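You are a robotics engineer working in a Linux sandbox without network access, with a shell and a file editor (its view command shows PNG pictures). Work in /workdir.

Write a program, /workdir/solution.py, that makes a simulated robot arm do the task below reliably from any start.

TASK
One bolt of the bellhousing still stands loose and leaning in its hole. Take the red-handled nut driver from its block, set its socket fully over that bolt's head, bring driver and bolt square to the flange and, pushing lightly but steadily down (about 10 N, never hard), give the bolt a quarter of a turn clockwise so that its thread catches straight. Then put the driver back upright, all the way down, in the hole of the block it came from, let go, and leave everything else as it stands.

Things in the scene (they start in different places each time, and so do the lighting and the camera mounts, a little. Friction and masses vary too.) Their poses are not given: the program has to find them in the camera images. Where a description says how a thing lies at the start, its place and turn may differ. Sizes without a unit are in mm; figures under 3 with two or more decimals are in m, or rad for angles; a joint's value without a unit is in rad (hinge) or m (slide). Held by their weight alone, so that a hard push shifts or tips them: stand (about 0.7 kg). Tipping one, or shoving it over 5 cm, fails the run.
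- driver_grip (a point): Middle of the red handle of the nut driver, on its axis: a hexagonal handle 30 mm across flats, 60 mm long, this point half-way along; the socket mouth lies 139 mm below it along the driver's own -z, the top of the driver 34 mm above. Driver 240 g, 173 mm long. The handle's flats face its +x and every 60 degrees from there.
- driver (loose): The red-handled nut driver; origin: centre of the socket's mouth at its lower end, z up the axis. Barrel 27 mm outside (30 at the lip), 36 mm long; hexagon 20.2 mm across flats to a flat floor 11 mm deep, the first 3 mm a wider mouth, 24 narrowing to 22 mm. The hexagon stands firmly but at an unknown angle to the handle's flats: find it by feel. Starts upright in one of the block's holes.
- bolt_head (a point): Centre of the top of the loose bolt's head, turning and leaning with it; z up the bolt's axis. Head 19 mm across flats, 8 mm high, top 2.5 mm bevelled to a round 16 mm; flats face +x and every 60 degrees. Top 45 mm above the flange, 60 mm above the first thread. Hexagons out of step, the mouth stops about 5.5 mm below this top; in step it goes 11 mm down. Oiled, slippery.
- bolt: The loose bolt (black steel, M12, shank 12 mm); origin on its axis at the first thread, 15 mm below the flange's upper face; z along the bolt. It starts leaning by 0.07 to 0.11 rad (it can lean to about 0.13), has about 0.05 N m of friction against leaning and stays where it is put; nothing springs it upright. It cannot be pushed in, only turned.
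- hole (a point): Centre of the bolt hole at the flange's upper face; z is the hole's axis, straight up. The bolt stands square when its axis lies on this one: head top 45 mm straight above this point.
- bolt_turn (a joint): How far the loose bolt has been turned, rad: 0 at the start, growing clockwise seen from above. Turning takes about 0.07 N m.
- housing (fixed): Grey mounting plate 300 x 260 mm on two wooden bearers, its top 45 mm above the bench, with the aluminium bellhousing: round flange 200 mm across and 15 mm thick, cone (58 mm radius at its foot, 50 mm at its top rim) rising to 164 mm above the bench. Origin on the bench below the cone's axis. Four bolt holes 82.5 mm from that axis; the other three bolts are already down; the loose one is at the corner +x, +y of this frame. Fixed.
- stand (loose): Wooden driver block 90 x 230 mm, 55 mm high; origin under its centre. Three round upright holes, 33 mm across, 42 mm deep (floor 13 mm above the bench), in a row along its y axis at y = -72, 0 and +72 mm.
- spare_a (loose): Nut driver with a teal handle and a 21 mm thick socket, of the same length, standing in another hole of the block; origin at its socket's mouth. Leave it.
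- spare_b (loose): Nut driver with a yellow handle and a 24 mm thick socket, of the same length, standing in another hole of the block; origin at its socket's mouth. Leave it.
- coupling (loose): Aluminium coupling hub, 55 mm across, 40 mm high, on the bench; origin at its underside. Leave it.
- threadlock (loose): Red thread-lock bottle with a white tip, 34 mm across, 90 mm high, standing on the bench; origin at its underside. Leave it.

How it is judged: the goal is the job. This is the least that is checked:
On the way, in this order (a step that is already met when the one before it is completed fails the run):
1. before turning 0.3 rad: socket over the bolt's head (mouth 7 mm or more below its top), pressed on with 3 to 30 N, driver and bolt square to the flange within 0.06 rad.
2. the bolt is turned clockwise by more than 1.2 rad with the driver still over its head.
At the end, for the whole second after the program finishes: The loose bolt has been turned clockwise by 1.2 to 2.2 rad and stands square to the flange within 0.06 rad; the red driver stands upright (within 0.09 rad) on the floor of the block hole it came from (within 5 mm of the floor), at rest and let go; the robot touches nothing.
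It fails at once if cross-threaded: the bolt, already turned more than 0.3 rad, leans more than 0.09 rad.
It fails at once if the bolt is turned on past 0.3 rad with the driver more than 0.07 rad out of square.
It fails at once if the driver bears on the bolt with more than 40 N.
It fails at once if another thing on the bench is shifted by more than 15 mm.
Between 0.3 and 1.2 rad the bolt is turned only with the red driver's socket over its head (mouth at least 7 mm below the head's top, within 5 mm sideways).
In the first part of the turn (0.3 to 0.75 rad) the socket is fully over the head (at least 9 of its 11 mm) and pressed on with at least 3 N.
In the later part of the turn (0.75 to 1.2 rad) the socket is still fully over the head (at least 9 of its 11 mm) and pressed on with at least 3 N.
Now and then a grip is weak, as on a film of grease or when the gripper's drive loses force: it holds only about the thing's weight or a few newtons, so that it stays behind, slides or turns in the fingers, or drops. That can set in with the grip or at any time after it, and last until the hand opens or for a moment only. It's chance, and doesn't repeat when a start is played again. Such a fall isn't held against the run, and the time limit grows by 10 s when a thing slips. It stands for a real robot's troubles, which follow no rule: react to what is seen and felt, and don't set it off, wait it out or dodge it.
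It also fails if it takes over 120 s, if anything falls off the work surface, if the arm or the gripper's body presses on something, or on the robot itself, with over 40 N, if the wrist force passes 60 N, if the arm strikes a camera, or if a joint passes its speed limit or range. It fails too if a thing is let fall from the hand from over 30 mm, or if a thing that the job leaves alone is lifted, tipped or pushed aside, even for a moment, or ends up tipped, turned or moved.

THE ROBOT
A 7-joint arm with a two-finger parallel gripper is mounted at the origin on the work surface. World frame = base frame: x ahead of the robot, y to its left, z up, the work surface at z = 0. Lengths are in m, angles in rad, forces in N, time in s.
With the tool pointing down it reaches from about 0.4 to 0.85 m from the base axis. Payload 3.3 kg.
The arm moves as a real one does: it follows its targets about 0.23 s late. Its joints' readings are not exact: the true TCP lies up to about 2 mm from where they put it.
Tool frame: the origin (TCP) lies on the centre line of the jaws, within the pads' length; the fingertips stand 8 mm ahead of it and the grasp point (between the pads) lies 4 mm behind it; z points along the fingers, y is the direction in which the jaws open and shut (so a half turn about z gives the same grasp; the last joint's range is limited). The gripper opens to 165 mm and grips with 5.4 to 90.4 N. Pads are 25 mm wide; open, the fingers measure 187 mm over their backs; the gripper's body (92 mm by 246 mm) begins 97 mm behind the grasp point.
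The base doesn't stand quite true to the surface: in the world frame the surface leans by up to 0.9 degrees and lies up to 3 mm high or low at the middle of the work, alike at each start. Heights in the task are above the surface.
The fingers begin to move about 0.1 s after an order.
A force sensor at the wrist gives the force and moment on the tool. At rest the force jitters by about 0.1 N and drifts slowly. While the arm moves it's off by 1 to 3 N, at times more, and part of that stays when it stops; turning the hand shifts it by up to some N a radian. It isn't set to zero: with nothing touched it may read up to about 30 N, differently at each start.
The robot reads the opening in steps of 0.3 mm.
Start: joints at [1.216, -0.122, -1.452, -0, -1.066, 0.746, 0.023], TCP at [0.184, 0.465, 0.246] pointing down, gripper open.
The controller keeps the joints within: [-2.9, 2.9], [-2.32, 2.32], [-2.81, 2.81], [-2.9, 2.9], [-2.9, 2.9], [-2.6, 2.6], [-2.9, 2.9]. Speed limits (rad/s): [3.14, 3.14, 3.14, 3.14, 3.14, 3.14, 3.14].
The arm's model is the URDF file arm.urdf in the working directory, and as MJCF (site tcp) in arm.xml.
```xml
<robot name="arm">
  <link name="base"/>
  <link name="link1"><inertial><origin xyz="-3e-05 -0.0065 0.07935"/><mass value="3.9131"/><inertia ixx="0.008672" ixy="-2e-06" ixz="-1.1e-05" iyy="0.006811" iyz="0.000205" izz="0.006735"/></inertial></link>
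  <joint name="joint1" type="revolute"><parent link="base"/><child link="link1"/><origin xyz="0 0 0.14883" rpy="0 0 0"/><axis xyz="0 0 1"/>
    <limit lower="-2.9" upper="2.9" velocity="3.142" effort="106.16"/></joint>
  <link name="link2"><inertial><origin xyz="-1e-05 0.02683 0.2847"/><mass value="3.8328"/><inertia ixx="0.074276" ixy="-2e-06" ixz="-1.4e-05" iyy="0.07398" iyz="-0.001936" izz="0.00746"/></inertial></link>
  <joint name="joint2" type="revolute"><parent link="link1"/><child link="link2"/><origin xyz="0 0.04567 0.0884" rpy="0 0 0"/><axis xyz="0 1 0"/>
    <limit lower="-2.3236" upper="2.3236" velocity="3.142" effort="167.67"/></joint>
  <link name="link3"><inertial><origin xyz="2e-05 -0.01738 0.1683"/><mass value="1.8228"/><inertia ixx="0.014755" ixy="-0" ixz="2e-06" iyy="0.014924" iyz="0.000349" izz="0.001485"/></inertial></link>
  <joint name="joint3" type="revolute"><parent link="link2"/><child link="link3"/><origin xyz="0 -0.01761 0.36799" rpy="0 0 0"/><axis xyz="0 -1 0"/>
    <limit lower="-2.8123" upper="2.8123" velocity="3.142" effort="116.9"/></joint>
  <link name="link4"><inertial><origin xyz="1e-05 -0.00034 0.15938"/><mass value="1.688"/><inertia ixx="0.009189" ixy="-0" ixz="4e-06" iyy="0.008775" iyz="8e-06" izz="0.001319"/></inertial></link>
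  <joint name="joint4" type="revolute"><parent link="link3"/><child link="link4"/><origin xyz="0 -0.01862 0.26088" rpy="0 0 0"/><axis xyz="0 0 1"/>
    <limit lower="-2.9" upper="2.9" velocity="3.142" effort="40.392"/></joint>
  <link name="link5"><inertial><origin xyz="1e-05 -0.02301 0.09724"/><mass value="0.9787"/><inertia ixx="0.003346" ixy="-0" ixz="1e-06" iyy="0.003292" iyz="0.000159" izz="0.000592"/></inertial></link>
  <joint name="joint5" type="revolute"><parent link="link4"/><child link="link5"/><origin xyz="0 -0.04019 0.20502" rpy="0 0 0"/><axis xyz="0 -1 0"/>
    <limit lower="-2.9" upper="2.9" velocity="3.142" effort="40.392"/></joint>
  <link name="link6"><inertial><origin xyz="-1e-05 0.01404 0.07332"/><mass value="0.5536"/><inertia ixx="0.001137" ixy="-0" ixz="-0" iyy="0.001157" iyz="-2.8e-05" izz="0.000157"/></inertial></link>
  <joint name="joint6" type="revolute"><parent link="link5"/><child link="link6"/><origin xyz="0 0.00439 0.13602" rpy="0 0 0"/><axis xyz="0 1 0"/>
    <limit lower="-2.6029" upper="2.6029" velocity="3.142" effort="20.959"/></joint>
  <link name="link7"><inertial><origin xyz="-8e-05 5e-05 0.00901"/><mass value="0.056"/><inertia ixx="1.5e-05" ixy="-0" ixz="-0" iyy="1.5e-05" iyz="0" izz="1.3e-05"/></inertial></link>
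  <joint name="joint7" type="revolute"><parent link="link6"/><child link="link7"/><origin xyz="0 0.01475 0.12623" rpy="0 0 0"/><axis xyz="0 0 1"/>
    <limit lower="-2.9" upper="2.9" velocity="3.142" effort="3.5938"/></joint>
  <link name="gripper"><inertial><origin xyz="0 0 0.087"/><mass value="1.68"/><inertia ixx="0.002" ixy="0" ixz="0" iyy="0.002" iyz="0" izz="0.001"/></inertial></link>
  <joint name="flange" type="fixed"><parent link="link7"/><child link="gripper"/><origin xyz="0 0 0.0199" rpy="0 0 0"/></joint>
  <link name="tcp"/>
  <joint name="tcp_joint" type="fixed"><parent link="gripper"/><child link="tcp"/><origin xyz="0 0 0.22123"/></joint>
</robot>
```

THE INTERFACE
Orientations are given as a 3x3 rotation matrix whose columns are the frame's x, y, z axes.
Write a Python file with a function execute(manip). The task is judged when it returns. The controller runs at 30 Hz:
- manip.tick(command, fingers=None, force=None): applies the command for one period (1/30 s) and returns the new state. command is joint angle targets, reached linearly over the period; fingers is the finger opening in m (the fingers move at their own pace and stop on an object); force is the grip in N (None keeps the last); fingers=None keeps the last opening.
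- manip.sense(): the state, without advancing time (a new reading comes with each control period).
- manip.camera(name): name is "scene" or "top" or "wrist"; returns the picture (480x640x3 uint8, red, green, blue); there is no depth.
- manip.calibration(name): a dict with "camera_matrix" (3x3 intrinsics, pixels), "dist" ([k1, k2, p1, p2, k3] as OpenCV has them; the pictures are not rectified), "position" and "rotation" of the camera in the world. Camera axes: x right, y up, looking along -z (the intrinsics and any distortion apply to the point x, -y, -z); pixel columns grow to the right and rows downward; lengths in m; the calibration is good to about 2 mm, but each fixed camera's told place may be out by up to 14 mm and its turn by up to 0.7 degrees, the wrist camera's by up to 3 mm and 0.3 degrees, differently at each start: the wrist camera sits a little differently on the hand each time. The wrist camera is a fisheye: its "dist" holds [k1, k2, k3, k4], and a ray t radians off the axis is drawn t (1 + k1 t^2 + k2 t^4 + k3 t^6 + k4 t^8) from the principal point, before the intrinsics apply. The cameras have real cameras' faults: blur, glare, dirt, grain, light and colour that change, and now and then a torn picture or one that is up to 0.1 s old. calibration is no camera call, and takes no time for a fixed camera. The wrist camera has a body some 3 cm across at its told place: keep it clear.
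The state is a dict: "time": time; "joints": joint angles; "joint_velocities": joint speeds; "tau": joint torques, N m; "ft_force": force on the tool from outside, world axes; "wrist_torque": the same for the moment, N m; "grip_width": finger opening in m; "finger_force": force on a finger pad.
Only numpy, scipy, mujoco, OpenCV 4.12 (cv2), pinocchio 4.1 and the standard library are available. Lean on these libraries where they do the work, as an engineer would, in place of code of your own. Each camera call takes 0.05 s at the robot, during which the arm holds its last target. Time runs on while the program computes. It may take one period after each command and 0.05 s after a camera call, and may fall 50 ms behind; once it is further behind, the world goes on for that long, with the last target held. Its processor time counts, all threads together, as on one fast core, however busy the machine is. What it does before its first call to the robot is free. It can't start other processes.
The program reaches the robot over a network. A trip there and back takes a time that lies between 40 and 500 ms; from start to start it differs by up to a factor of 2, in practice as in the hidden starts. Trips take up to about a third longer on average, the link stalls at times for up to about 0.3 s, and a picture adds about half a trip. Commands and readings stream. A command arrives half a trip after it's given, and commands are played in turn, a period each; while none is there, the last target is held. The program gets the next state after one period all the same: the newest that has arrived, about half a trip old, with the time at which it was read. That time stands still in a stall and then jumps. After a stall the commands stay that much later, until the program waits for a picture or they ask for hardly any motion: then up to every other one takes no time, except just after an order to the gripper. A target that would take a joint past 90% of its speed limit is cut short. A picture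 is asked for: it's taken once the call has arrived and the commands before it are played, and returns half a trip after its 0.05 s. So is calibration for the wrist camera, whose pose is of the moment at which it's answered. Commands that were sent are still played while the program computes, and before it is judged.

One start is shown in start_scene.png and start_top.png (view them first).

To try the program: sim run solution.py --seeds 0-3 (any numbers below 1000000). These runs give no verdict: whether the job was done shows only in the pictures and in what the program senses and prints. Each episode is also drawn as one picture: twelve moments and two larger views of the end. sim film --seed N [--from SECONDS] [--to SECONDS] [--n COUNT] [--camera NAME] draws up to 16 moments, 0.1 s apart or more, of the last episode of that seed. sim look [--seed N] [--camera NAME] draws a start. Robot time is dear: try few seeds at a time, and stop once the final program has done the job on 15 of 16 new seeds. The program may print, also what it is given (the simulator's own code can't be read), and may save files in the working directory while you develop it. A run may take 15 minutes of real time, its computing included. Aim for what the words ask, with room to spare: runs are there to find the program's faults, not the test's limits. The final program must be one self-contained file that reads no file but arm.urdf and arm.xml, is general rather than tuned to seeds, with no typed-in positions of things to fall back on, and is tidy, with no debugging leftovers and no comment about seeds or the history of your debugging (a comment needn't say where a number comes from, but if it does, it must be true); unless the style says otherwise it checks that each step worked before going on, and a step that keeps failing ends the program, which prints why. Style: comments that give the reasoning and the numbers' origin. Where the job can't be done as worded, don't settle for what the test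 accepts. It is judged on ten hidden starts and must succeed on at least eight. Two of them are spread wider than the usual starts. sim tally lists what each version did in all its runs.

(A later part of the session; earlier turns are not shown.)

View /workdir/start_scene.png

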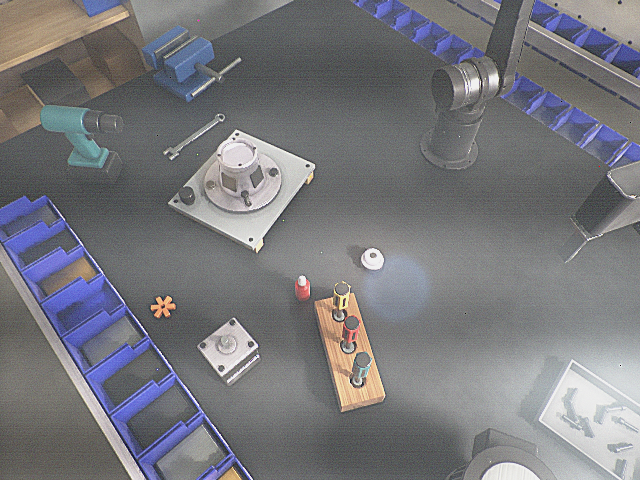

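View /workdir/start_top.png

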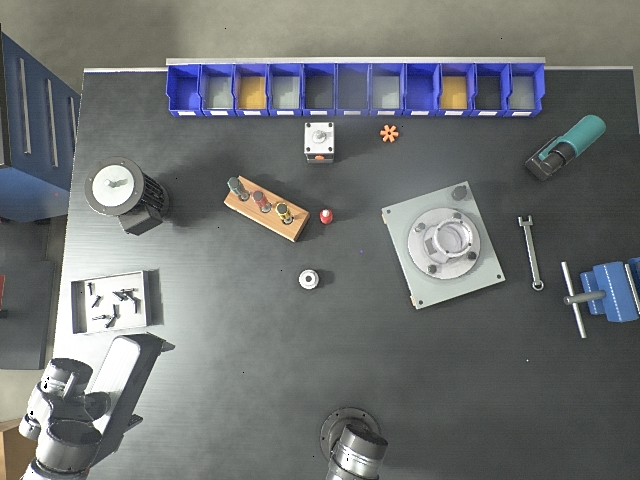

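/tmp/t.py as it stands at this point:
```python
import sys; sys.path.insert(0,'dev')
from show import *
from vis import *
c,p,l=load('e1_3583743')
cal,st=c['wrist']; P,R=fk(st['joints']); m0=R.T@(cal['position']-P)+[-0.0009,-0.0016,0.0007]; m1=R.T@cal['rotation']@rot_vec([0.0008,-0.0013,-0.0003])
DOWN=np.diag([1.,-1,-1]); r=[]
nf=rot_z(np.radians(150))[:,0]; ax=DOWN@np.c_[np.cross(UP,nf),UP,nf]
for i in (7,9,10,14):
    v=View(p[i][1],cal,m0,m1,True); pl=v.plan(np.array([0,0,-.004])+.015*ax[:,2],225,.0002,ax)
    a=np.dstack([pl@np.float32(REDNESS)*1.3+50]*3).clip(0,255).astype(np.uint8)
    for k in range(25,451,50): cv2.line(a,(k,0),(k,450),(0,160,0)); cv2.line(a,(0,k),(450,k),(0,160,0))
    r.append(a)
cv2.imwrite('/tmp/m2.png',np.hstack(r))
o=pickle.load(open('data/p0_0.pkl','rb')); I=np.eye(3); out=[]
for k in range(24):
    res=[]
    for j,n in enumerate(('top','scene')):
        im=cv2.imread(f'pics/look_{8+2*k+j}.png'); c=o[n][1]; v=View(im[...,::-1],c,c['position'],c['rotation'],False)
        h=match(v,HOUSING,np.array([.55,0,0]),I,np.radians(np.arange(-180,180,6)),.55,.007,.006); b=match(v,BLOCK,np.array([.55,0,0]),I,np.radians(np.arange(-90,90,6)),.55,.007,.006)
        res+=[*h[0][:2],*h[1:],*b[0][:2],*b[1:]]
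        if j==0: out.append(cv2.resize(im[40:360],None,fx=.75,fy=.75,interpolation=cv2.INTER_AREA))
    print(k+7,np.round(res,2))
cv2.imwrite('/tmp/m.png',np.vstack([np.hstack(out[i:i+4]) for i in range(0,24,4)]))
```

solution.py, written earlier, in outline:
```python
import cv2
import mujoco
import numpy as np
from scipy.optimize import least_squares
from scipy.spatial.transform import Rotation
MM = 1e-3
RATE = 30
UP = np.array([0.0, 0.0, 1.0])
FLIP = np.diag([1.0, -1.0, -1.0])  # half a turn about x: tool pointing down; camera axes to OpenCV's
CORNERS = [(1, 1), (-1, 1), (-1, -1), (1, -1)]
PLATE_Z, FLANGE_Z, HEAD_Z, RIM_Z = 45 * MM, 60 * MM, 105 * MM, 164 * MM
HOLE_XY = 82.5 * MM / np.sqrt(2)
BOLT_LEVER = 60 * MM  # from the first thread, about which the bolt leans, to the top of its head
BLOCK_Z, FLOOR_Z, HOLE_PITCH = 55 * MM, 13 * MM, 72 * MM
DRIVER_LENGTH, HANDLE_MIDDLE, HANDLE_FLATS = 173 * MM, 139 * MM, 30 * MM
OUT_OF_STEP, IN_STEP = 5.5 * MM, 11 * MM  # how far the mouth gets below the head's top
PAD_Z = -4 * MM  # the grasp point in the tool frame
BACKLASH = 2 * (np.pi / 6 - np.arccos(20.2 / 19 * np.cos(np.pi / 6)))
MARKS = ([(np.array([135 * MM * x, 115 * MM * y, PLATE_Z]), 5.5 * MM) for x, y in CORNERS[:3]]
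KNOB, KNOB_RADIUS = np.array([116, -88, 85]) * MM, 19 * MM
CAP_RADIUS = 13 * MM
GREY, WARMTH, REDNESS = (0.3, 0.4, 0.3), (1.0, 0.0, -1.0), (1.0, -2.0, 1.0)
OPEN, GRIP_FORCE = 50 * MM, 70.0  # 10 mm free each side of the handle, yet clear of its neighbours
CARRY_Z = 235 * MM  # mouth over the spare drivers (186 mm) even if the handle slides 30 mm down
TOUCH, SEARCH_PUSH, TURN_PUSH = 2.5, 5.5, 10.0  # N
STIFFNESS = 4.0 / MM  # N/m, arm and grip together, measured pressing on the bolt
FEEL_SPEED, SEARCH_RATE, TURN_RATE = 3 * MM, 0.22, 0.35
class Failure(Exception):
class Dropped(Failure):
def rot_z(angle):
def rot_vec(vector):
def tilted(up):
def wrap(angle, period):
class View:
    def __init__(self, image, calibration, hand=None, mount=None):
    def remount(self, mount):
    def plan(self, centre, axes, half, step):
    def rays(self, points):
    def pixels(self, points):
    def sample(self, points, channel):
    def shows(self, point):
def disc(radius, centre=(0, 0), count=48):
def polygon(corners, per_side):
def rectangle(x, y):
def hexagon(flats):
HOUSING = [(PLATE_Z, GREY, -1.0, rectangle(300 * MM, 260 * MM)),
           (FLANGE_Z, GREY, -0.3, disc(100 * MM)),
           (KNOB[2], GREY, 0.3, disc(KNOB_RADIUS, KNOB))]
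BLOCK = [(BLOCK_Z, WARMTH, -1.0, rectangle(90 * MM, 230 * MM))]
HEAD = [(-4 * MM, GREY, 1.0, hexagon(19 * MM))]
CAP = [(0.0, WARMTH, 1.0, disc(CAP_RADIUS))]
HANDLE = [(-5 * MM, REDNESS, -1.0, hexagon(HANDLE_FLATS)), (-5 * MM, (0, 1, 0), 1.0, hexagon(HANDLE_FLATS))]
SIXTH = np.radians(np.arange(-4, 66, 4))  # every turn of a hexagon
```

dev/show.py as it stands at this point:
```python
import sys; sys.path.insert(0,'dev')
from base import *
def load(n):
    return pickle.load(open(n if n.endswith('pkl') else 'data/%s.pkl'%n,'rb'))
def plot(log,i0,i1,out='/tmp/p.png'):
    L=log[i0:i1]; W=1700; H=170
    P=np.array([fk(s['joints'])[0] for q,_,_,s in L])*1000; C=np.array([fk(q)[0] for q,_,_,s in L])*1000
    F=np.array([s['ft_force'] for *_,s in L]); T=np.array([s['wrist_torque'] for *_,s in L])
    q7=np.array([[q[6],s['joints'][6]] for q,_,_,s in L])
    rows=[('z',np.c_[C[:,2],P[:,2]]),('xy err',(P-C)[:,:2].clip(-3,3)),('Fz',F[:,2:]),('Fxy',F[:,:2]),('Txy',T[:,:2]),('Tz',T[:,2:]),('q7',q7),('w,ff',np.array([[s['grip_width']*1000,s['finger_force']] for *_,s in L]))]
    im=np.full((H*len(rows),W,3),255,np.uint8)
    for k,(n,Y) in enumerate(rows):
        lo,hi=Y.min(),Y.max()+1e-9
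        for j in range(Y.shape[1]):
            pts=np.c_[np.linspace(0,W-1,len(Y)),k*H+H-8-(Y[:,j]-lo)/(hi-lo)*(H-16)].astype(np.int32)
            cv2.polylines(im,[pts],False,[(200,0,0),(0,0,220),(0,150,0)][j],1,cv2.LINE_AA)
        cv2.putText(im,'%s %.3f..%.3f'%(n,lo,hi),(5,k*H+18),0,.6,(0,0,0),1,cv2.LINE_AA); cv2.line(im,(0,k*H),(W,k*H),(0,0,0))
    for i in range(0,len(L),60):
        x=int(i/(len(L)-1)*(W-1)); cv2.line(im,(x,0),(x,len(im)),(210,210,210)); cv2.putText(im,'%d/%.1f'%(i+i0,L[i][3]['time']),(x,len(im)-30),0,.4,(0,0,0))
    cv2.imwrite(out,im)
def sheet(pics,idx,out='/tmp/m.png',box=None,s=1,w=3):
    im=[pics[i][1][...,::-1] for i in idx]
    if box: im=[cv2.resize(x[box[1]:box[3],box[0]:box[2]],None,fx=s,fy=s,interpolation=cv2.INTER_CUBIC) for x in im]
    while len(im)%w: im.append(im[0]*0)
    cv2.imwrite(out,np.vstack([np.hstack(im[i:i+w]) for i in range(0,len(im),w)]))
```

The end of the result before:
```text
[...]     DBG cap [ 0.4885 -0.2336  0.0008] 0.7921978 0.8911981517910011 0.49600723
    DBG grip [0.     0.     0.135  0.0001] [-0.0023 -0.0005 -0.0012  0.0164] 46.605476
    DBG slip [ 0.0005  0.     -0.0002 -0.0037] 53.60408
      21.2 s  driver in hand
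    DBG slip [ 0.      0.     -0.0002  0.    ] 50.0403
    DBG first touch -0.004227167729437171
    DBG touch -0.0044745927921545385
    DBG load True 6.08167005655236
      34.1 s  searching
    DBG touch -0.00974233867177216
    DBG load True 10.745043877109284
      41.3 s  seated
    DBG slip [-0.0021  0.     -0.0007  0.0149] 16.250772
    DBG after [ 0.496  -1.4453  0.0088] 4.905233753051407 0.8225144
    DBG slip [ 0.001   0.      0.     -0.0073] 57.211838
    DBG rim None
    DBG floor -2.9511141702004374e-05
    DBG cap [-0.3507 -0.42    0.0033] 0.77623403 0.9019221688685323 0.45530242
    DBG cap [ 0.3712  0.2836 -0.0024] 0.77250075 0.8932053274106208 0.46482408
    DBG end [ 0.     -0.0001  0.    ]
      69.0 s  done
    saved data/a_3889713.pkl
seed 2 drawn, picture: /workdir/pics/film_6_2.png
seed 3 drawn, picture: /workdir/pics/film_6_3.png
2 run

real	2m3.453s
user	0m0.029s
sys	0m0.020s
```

```bash
cd /workdir; cat >> dev/show.py <<'E'
def tipof(q): a,R=fk(q); return (a+R[:,2]*.135)*1000
def plot2(log,t0,t1,out='/tmp/p.png'):
    L=[x for x in log if t0<=x[3]['time']<=t1]; W=1700; H=170
    P=np.array([tipof(s['joints']) for q,_,_,s in L]); C=np.array([tipof(q) for q,_,_,s in L])
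    F=np.array([s['ft_force'] for *_,s in L]); T=np.array([s['wrist_torque'] for *_,s in L]); ref=np.median(P,0)
    q7=np.array([[q[6],s['joints'][6]] for q,_,_,s in L])
    rows=[('z',(np.c_[C[:,2],P[:,2]]-ref[2]).clip(-15,15)),('x',(np.c_[C[:,0],P[:,0]]-ref[0]).clip(-5,5)),('y',(np.c_[C[:,1],P[:,1]]-ref[1]).clip(-5,5)),('Fz',F[:,2:]-F[0,2]),('Txy',T[:,:2]),('Tz',T[:,2:]),('q7',q7),('w,ff',np.array([[s['grip_width']*1000,s['finger_force']] for *_,s in L]))]
    im=np.full((H*len(rows),W,3),255,np.uint8)
    for k,(n,Y) in enumerate(rows):
        lo,hi=Y.min(),Y.max()+1e-9
        for j in range(Y.shape[1]):
            pts=np.c_[np.linspace(0,W-1,len(Y)),k*H+H-8-(Y[:,j]-lo)/(hi-lo)*(H-16)].astype(np.int32)
            cv2.polylines(im,[pts],False,[(200,0,0),(0,0,220),(0,150,0)][j],1,cv2.LINE_AA)
        cv2.putText(im,'%s %.3f..%.3f'%(n,lo,hi),(5,k*H+18),0,.6,(0,0,0),1,cv2.LINE_AA); cv2.line(im,(0,k*H),(W,k*H),(0,0,0))
    for i in range(0,len(L),60):
        x=int(i/(len(L)-1)*(W-1)); cv2.line(im,(x,0),(x,len(im)),(210,210,210)); cv2.putText(im,'%.1f'%(L[i][3]['time']),(x,len(im)-30),0,.4,(0,0,0))
    cv2.imwrite(out,im)
E
python3 -c "
import sys; sys.path.insert(0,'dev')
from show import *
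c,p,l=load('a_3768876'); print(len(p)); plot2(l,30,54); sheet(p,range(2,18),box=(160,40,480,320),s=1.5,w=4)
for n,im,s,i in p[2:]: print(s['time'],(s['joints']-l[i-1][0])*1000,(s['joints']-l[min(i+2,len(l)-1)][3]['joints'])*1000)
c,p,l=load('a_3889713'); plot2(l,27,52,'/tmp/p2.png')"
```

View /tmp/p.png

View /tmp/p2.png

View /tmp/m.png

```text
18
5.8333 [-0.0019 -0.219  -0.1178  0.0619 -0.1935 -0.0725  0.1018] [-0.0045 -0.1083 -0.0656  0.0001 -0.0755 -0.0505 -0.017 ]
7.9417 [0.1502 0.4976 0.6246 0.0668 0.392  0.8393 0.0408] [0.1193 0.3793 0.3854 0.0002 0.1857 0.4274 0.2028]
10.1667 [ 0.1518 -0.1918 -0.3167  0.0602 -0.2377 -0.5496  0.1146] [ 0.1599 -0.2456 -0.3259 -0.0037 -0.2309 -0.51    0.1581]
13.1333 [-4.0517 -0.1392 -0.102  -0.586  -0.2163  0.0066 -0.0215] [-1.2023 -0.0793 -0.0548  0.0146 -0.1002 -0.0117 -0.7748]
14.5083 [ 0.2187 -0.2733  0.1744 -0.0078 -0.0307 -0.1222  0.2819] [ 0.0032 -0.14    0.1218 -0.0027 -0.0164 -0.0112  0.1878]
16.0333 [-2.7138  0.7003  0.263   0.6276  0.5061  0.8152 -0.5729] [-0.8787  0.6139  0.1961  0.4347  0.3117  0.5051 -0.557 ]
17.3667 [ 0.3337  0.1113 -0.3746  0.1232 -0.019  -0.0744  0.0067] [ 0.2871 -0.034  -0.2667  0.1496  0.0038 -0.076   0.0094]
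18.7 [-0.3783  0.1172  0.3217 -0.2407 -0.051   0.1145  0.0196] [ 0.011   0.1594  0.2114  0.0017 -0.037   0.0821  0.012 ]
22.55 [ 0.0958 -0.0085  0.0188 -0.1247  0.0522  0.0334  0.5771] [ 0.0033  0.0057 -0.0133  0.0058 -0.0036  0.0014 -0.0005]
23.9917 [-0.0675  0.2262 -0.1004  0.2781  0.0316 -0.0722  0.0121] [-0.0039  0.1735 -0.0385 -0.0073  0.016  -0.053   0.0067]
27.5917 [-0.7127 -0.148   0.7985 -0.1398  0.1944  0.2044  0.1477] [-0.0059  0.0428  0.3715 -0.0549  0.0693  0.1467  0.0569]
52.05 [ 0.0153 -0.0942 -0.0158  0.0766  0.0282 -0.2539  0.0026] [ 0.0029  0.0101 -0.0057 -0.008   0.0091 -0.0108  0.0056]
54.4417 [-3.6284  0.2722  0.1164 -0.7135  0.0588  0.3532  1.079 ] [-1.0918  0.1486  0.0831  0.0292  0.0191  0.1797 -0.5752]
58.3167 [-0.7492 -0.0957  1.3938  0.2787  0.0684  1.4712 -0.088 ] [ 0.333   0.1585  0.6834  0.0283 -0.0031 -0.7213 -0.0579]
69.1167 [ 0.4002  0.688   0.236  -0.0649  0.1761  0.2389  0.0204] [ 0.1367  0.3429  0.1508 -0.0245  0.0971  0.1235  0.0414]
70.325 [-0.6445 -0.0592  0.2444  0.0335 -0.1827  0.115  -0.0731] [-0.0176 -0.8381 -5.155   0.0666  2.3178 -4.6676  1.6919]
```

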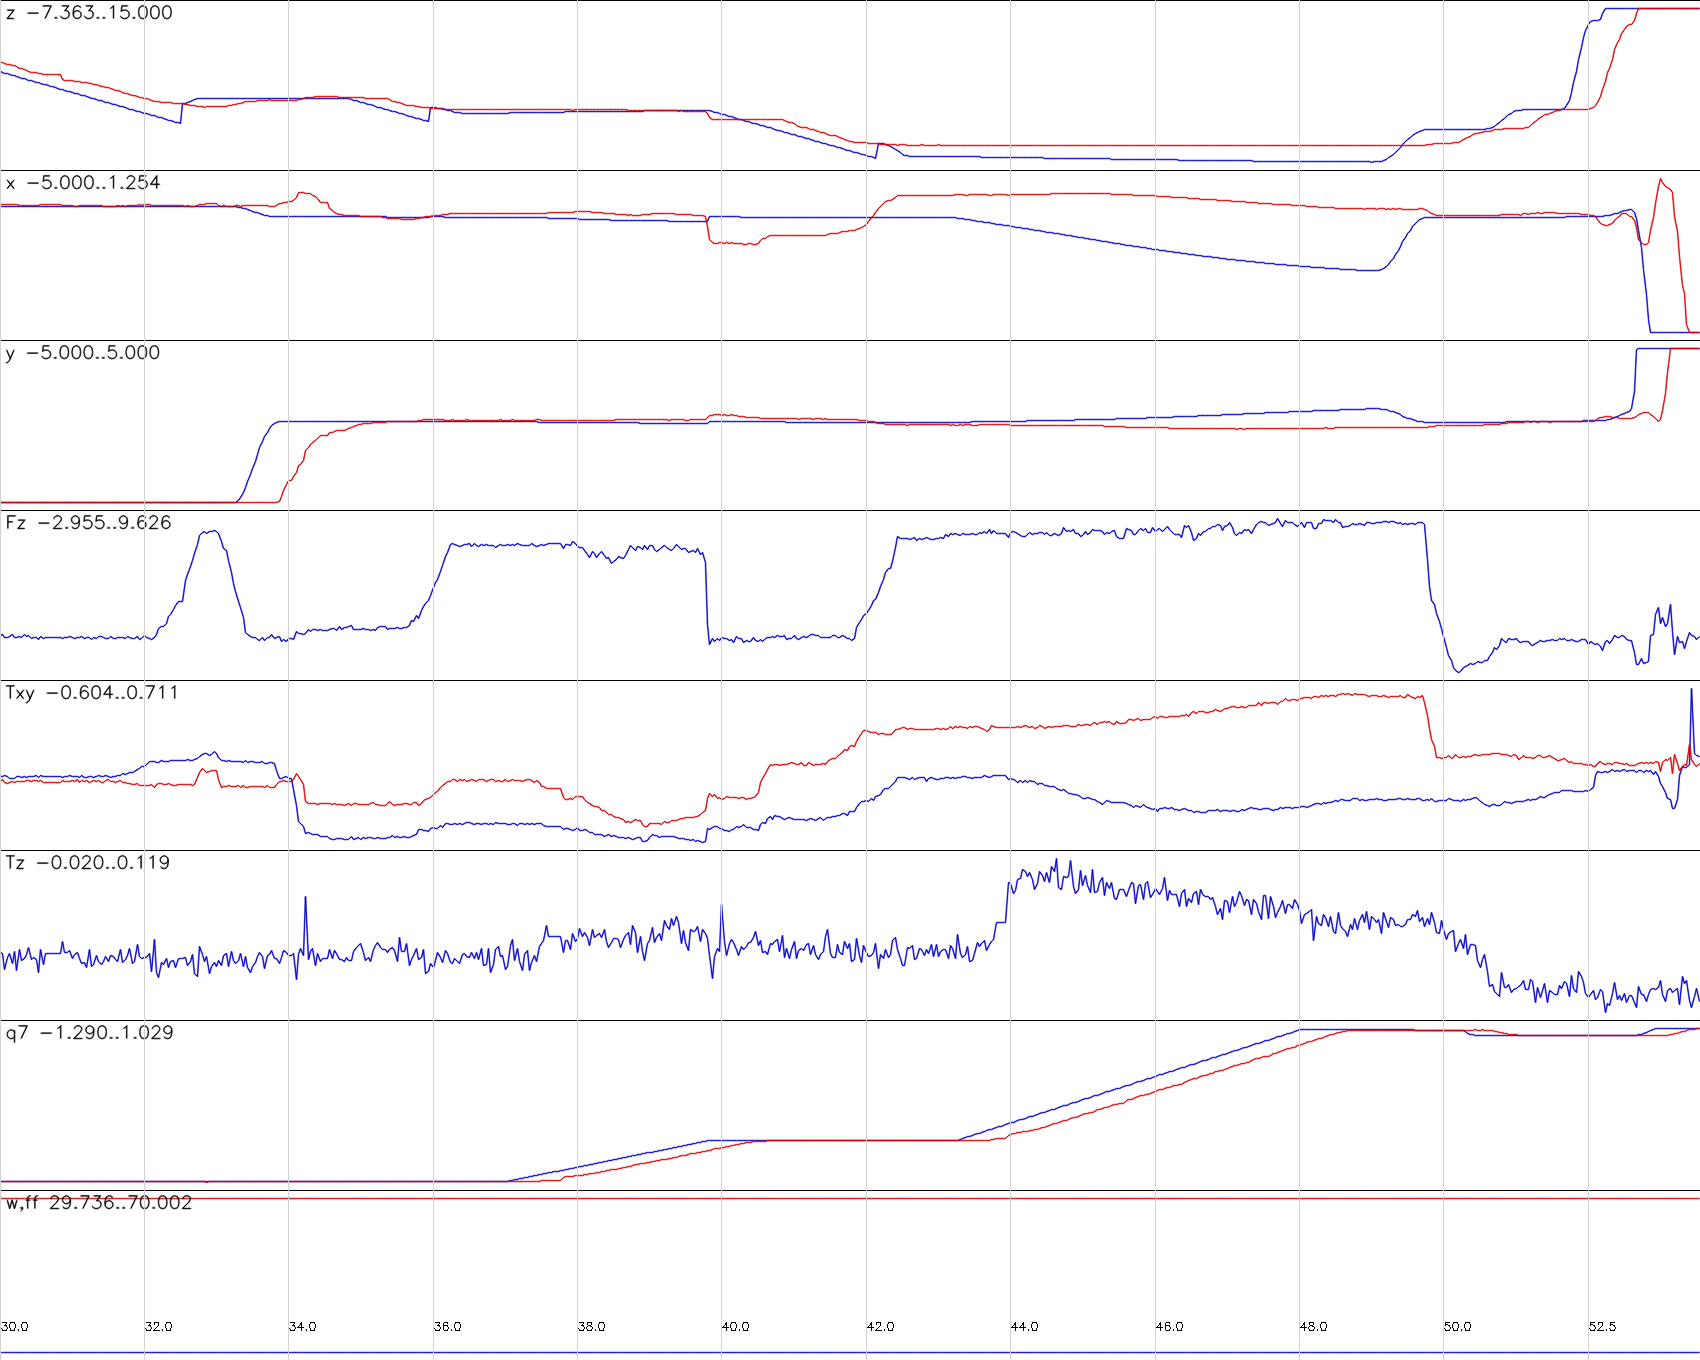

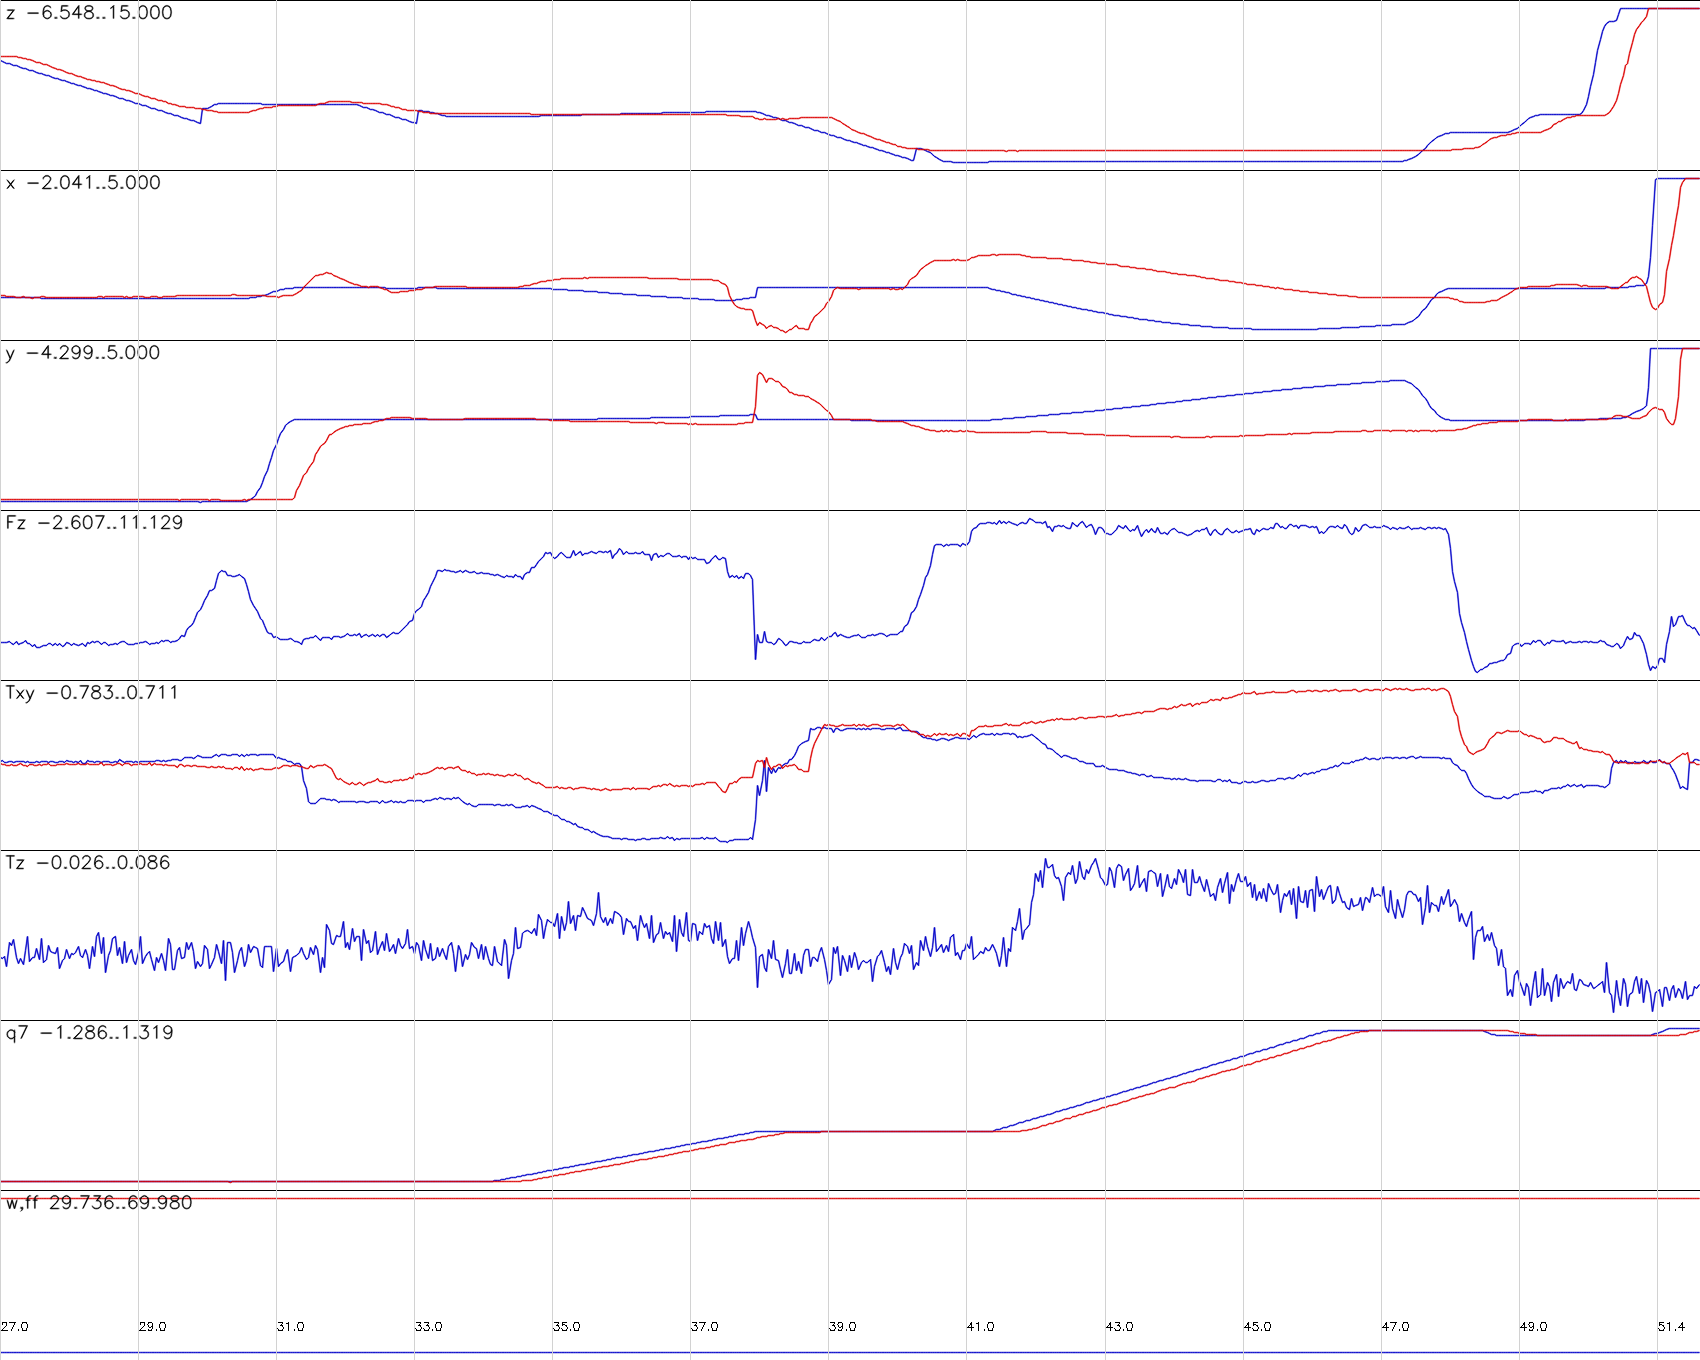

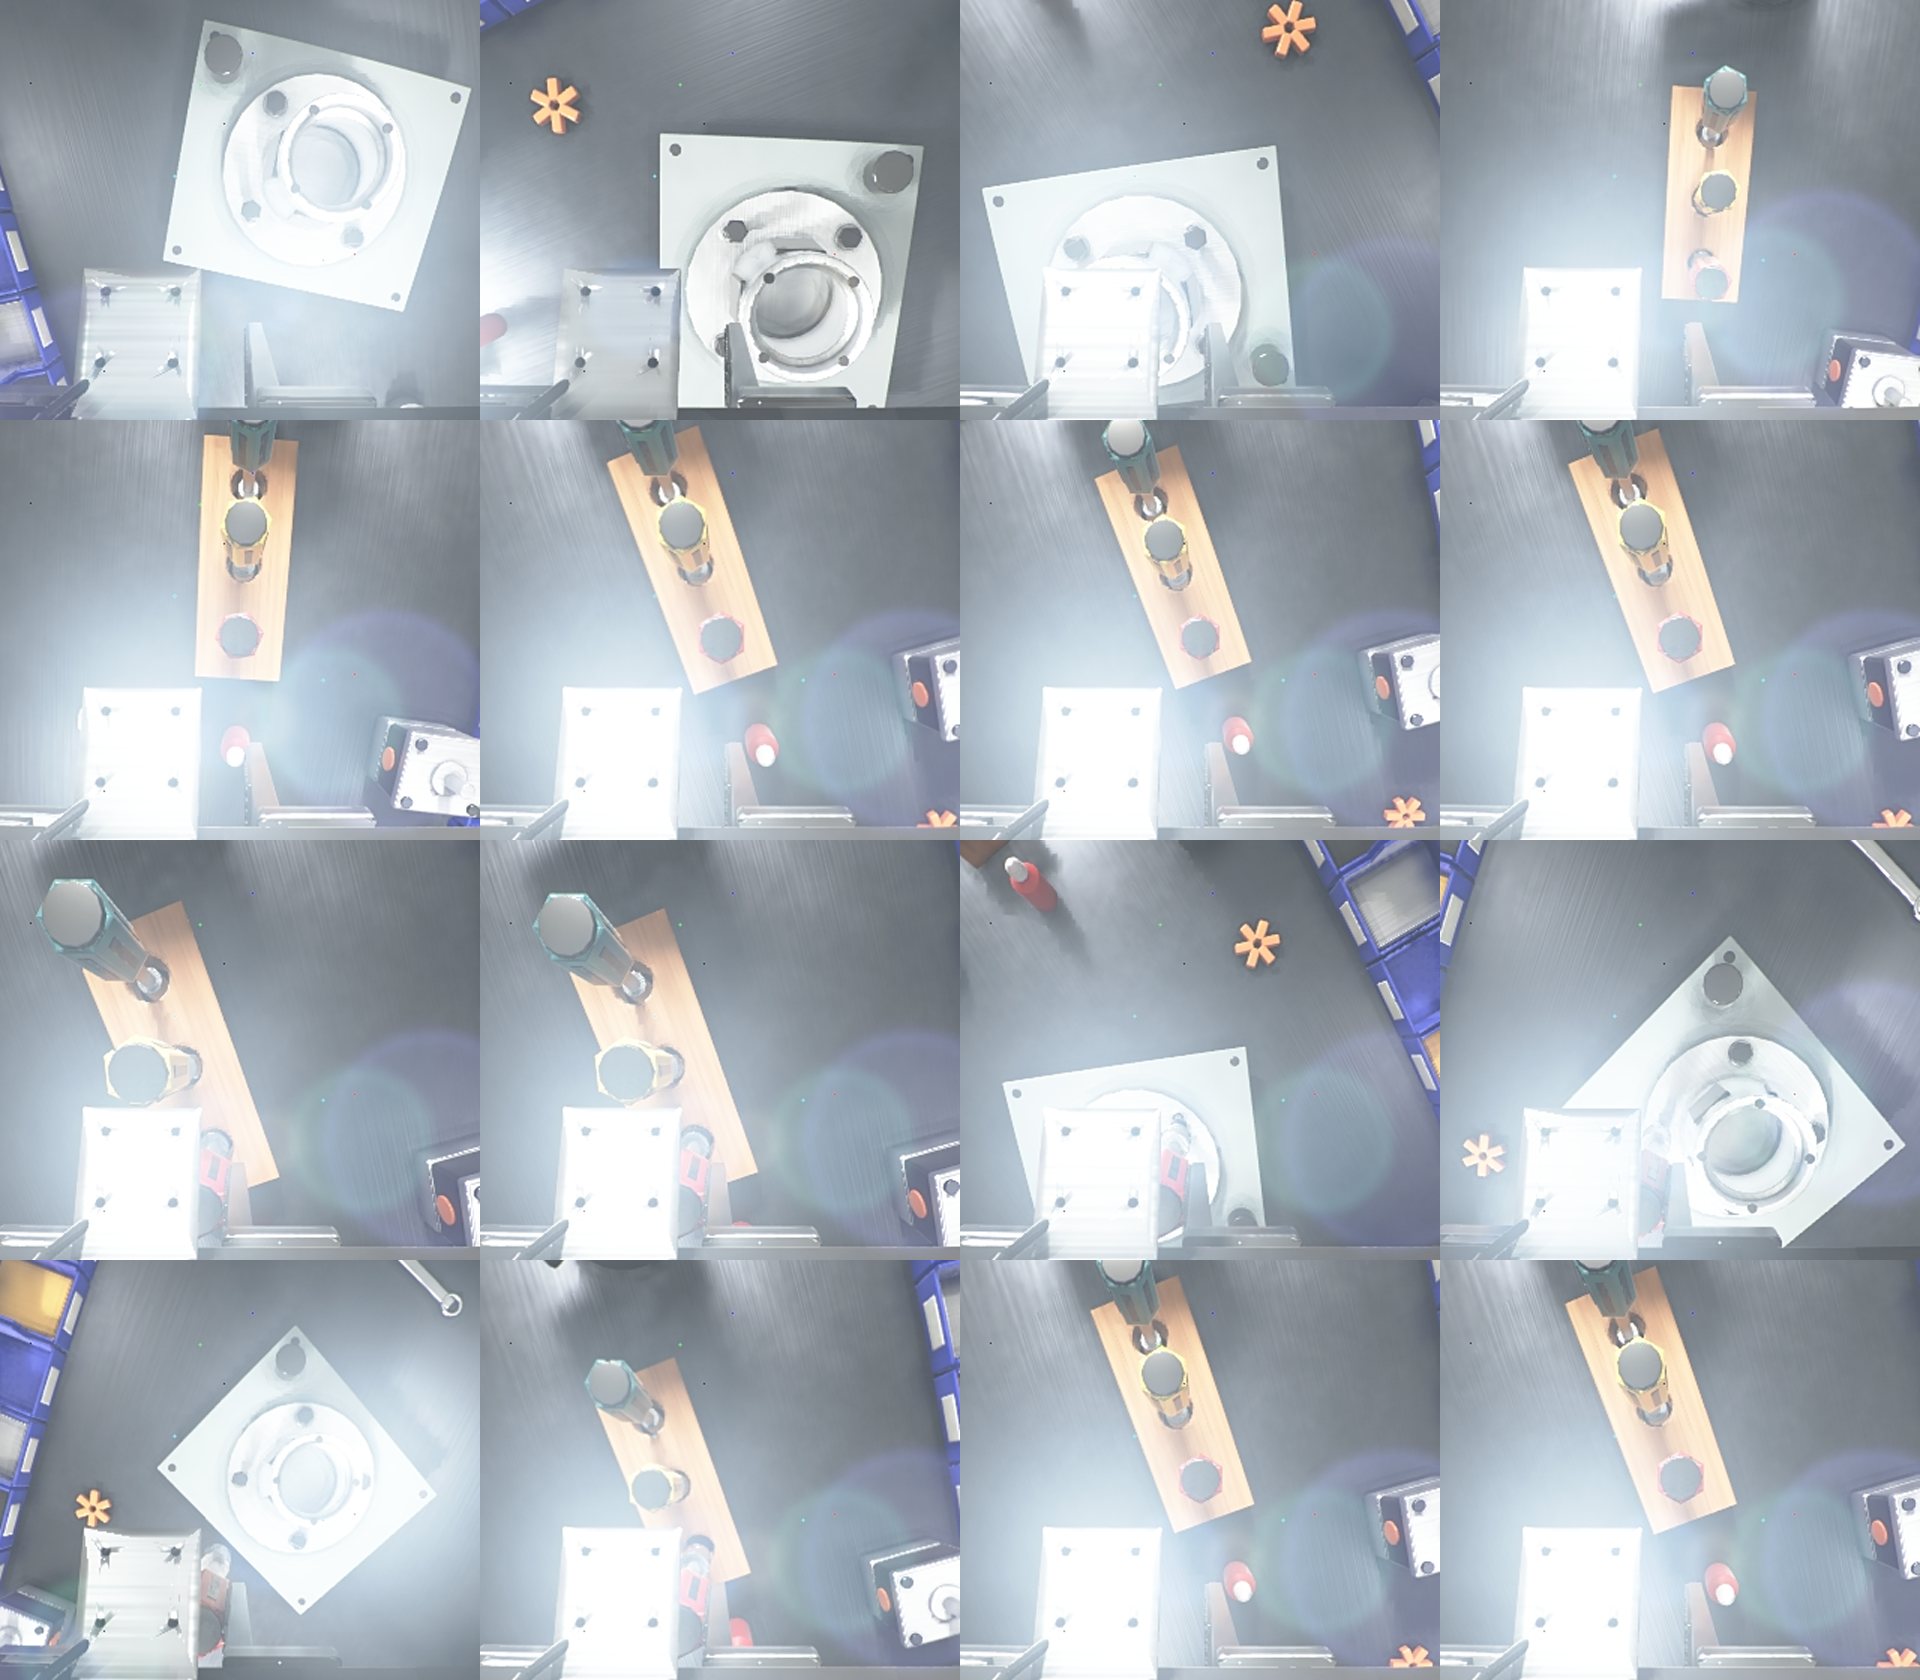

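```bash
cd /workdir; cat > /tmp/t.py <<'E'
import sys; sys.path.insert(0,'dev'); sys.path.insert(0,'.')
from show import *
import solution as S
np.set_printoptions(precision=2)
c,p,l=load('a_3768876')
for k in (5,7,14):
    n,im,s,i=p[k]; print('pic',s['time'],s['joints'][0]*1000-l[i-1][0][0]*1000)
    for j in list(range(i-22,i+14,2)): print('  ',j-i,l[j][3]['time'],'cmd %.2f'%((l[j][0][0]-l[i-1][0][0])*1000),'read %.2f'%((l[j][3]['joints'][0]-l[i-1][0][0])*1000),'v %.1f'%(l[j][3]['joint_velocities'][0]*1000),'tau %.2f'%l[j][3]['tau'][0])
E
python3 /tmp/t.py
```

```text
pic 13.1333 -4.051673326559637
   -22 11.9583 cmd -18.78 read -442.01 v 1056.2 tau 3.49
   -20 12.0 cmd -6.27 read -397.42 v 1079.8 tau 2.57
   -18 12.0583 cmd -1.05 read -334.37 v 1077.8 tau 1.79
   -16 12.1583 cmd -0.01 read -228.09 v 992.8 tau -4.85
   -14 12.2 cmd 0.00 read -189.36 v 877.6 tau -0.35
   -12 12.2667 cmd 0.00 read -134.87 v 745.3 tau -1.89
   -10 12.3667 cmd 0.00 read -72.08 v 509.8 tau -2.06
   -8 12.4083 cmd 0.00 read -52.91 v 412.2 tau -2.06
   -6 12.4667 cmd 0.00 read -32.46 v 292.1 tau -1.41
   -4 12.5583 cmd 0.00 read -13.27 v 136.1 tau -0.55
   -2 12.6333 cmd 0.00 read -6.14 v 62.6 tau 0.66
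   0 13.1667 cmd -0.21 read -3.71 v 14.5 tau 2.08
   2 13.2333 cmd -5.33 read -2.85 v 13.2 tau 2.00
   4 13.2833 cmd -21.03 read -2.24 v 12.0 tau 1.95
   6 13.3667 cmd -45.29 read -1.34 v 9.6 tau 1.91
   8 13.425 cmd -69.79 read -0.86 v 7.7 tau 1.93
   10 13.5 cmd -86.16 read -0.44 v 2.1 tau 1.67
   12 13.55 cmd -92.02 read -0.49 v -3.5 tau -1.90
pic 16.0333 -2.7138121570390012
   -22 14.8833 cmd -10.19 read -34.58 v 0.6 tau -1.21
   -20 14.95 cmd -3.85 read -34.57 v -0.4 tau -1.09
   -18 15.05 cmd -0.67 read -34.58 v 0.2 tau 0.12
   -16 15.1083 cmd -0.00 read -34.54 v 3.7 tau 2.71
   -14 15.1833 cmd 0.00 read -32.96 v 39.8 tau 3.22
   -12 15.25 cmd 0.00 read -29.22 v 72.1 tau 3.00
   -10 15.3167 cmd 0.00 read -23.68 v 91.2 tau 2.37
   -8 15.3583 cmd 0.00 read -19.79 v 94.2 tau 1.95
   -6 15.425 cmd 0.00 read -13.70 v 88.2 tau 1.69
   -4 15.4667 cmd 0.00 read -10.13 v 83.1 tau 1.65
   -2 15.5583 cmd 0.00 read -3.04 v 71.0 tau 1.65
   0 16.1333 cmd -0.01 read -2.30 v 6.2 tau 1.74
   2 16.2167 cmd -0.20 read -1.84 v 7.9 tau 1.94
   4 16.25 cmd -0.68 read -1.58 v 6.9 tau 1.91
   6 16.3333 cmd -1.17 read -1.01 v 5.9 tau 1.96
   8 16.4083 cmd -1.38 read -0.58 v 4.5 tau 1.95
   10 16.4667 cmd -1.39 read -0.34 v 3.9 tau 1.99
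   12 16.55 cmd -1.39 read -0.15 v 0.5 tau 1.89
pic 54.4417 -3.6283820783204703
   -22 53.325 cmd -35.05 read -113.60 v -0.1 tau 1.72
   -20 53.3917 cmd -12.50 read -113.60 v 0.1 tau 2.23
   -18 53.4583 cmd -1.76 read -113.28 v 14.3 tau 3.49
   -16 53.525 cmd -0.00 read -110.65 v 71.5 tau 5.31
   -14 53.575 cmd 0.00 read -105.33 v 144.4 tau 6.50
   -12 53.65 cmd 0.00 read -89.87 v 263.1 tau 6.65
   -10 53.725 cmd 0.00 read -66.63 v 332.9 tau 2.67
   -8 53.7667 cmd 0.00 read -52.74 v 333.0 tau 1.57
   -6 53.8417 cmd 0.00 read -28.11 v 317.2 tau 1.42
   -4 53.925 cmd 0.00 read -11.58 v 126.1 tau 0.02
   -2 53.9917 cmd 0.00 read -5.27 v 66.3 tau 0.40
   0 54.4667 cmd -0.03 read -3.35 v 8.6 tau 1.91
   2 54.55 cmd -0.72 read -2.54 v 10.6 tau 2.10
   4 54.6 cmd -2.32 read -2.04 v 9.7 tau 2.14
   6 54.6833 cmd -3.72 read -1.24 v 9.0 tau 2.07
   8 54.7167 cmd -4.04 read -0.99 v 7.6 tau 2.06
   10 54.775 cmd -3.57 read -0.62 v 6.3 tau 2.02
   12 54.8583 cmd -2.31 read -0.29 v 1.2 tau 1.92
```

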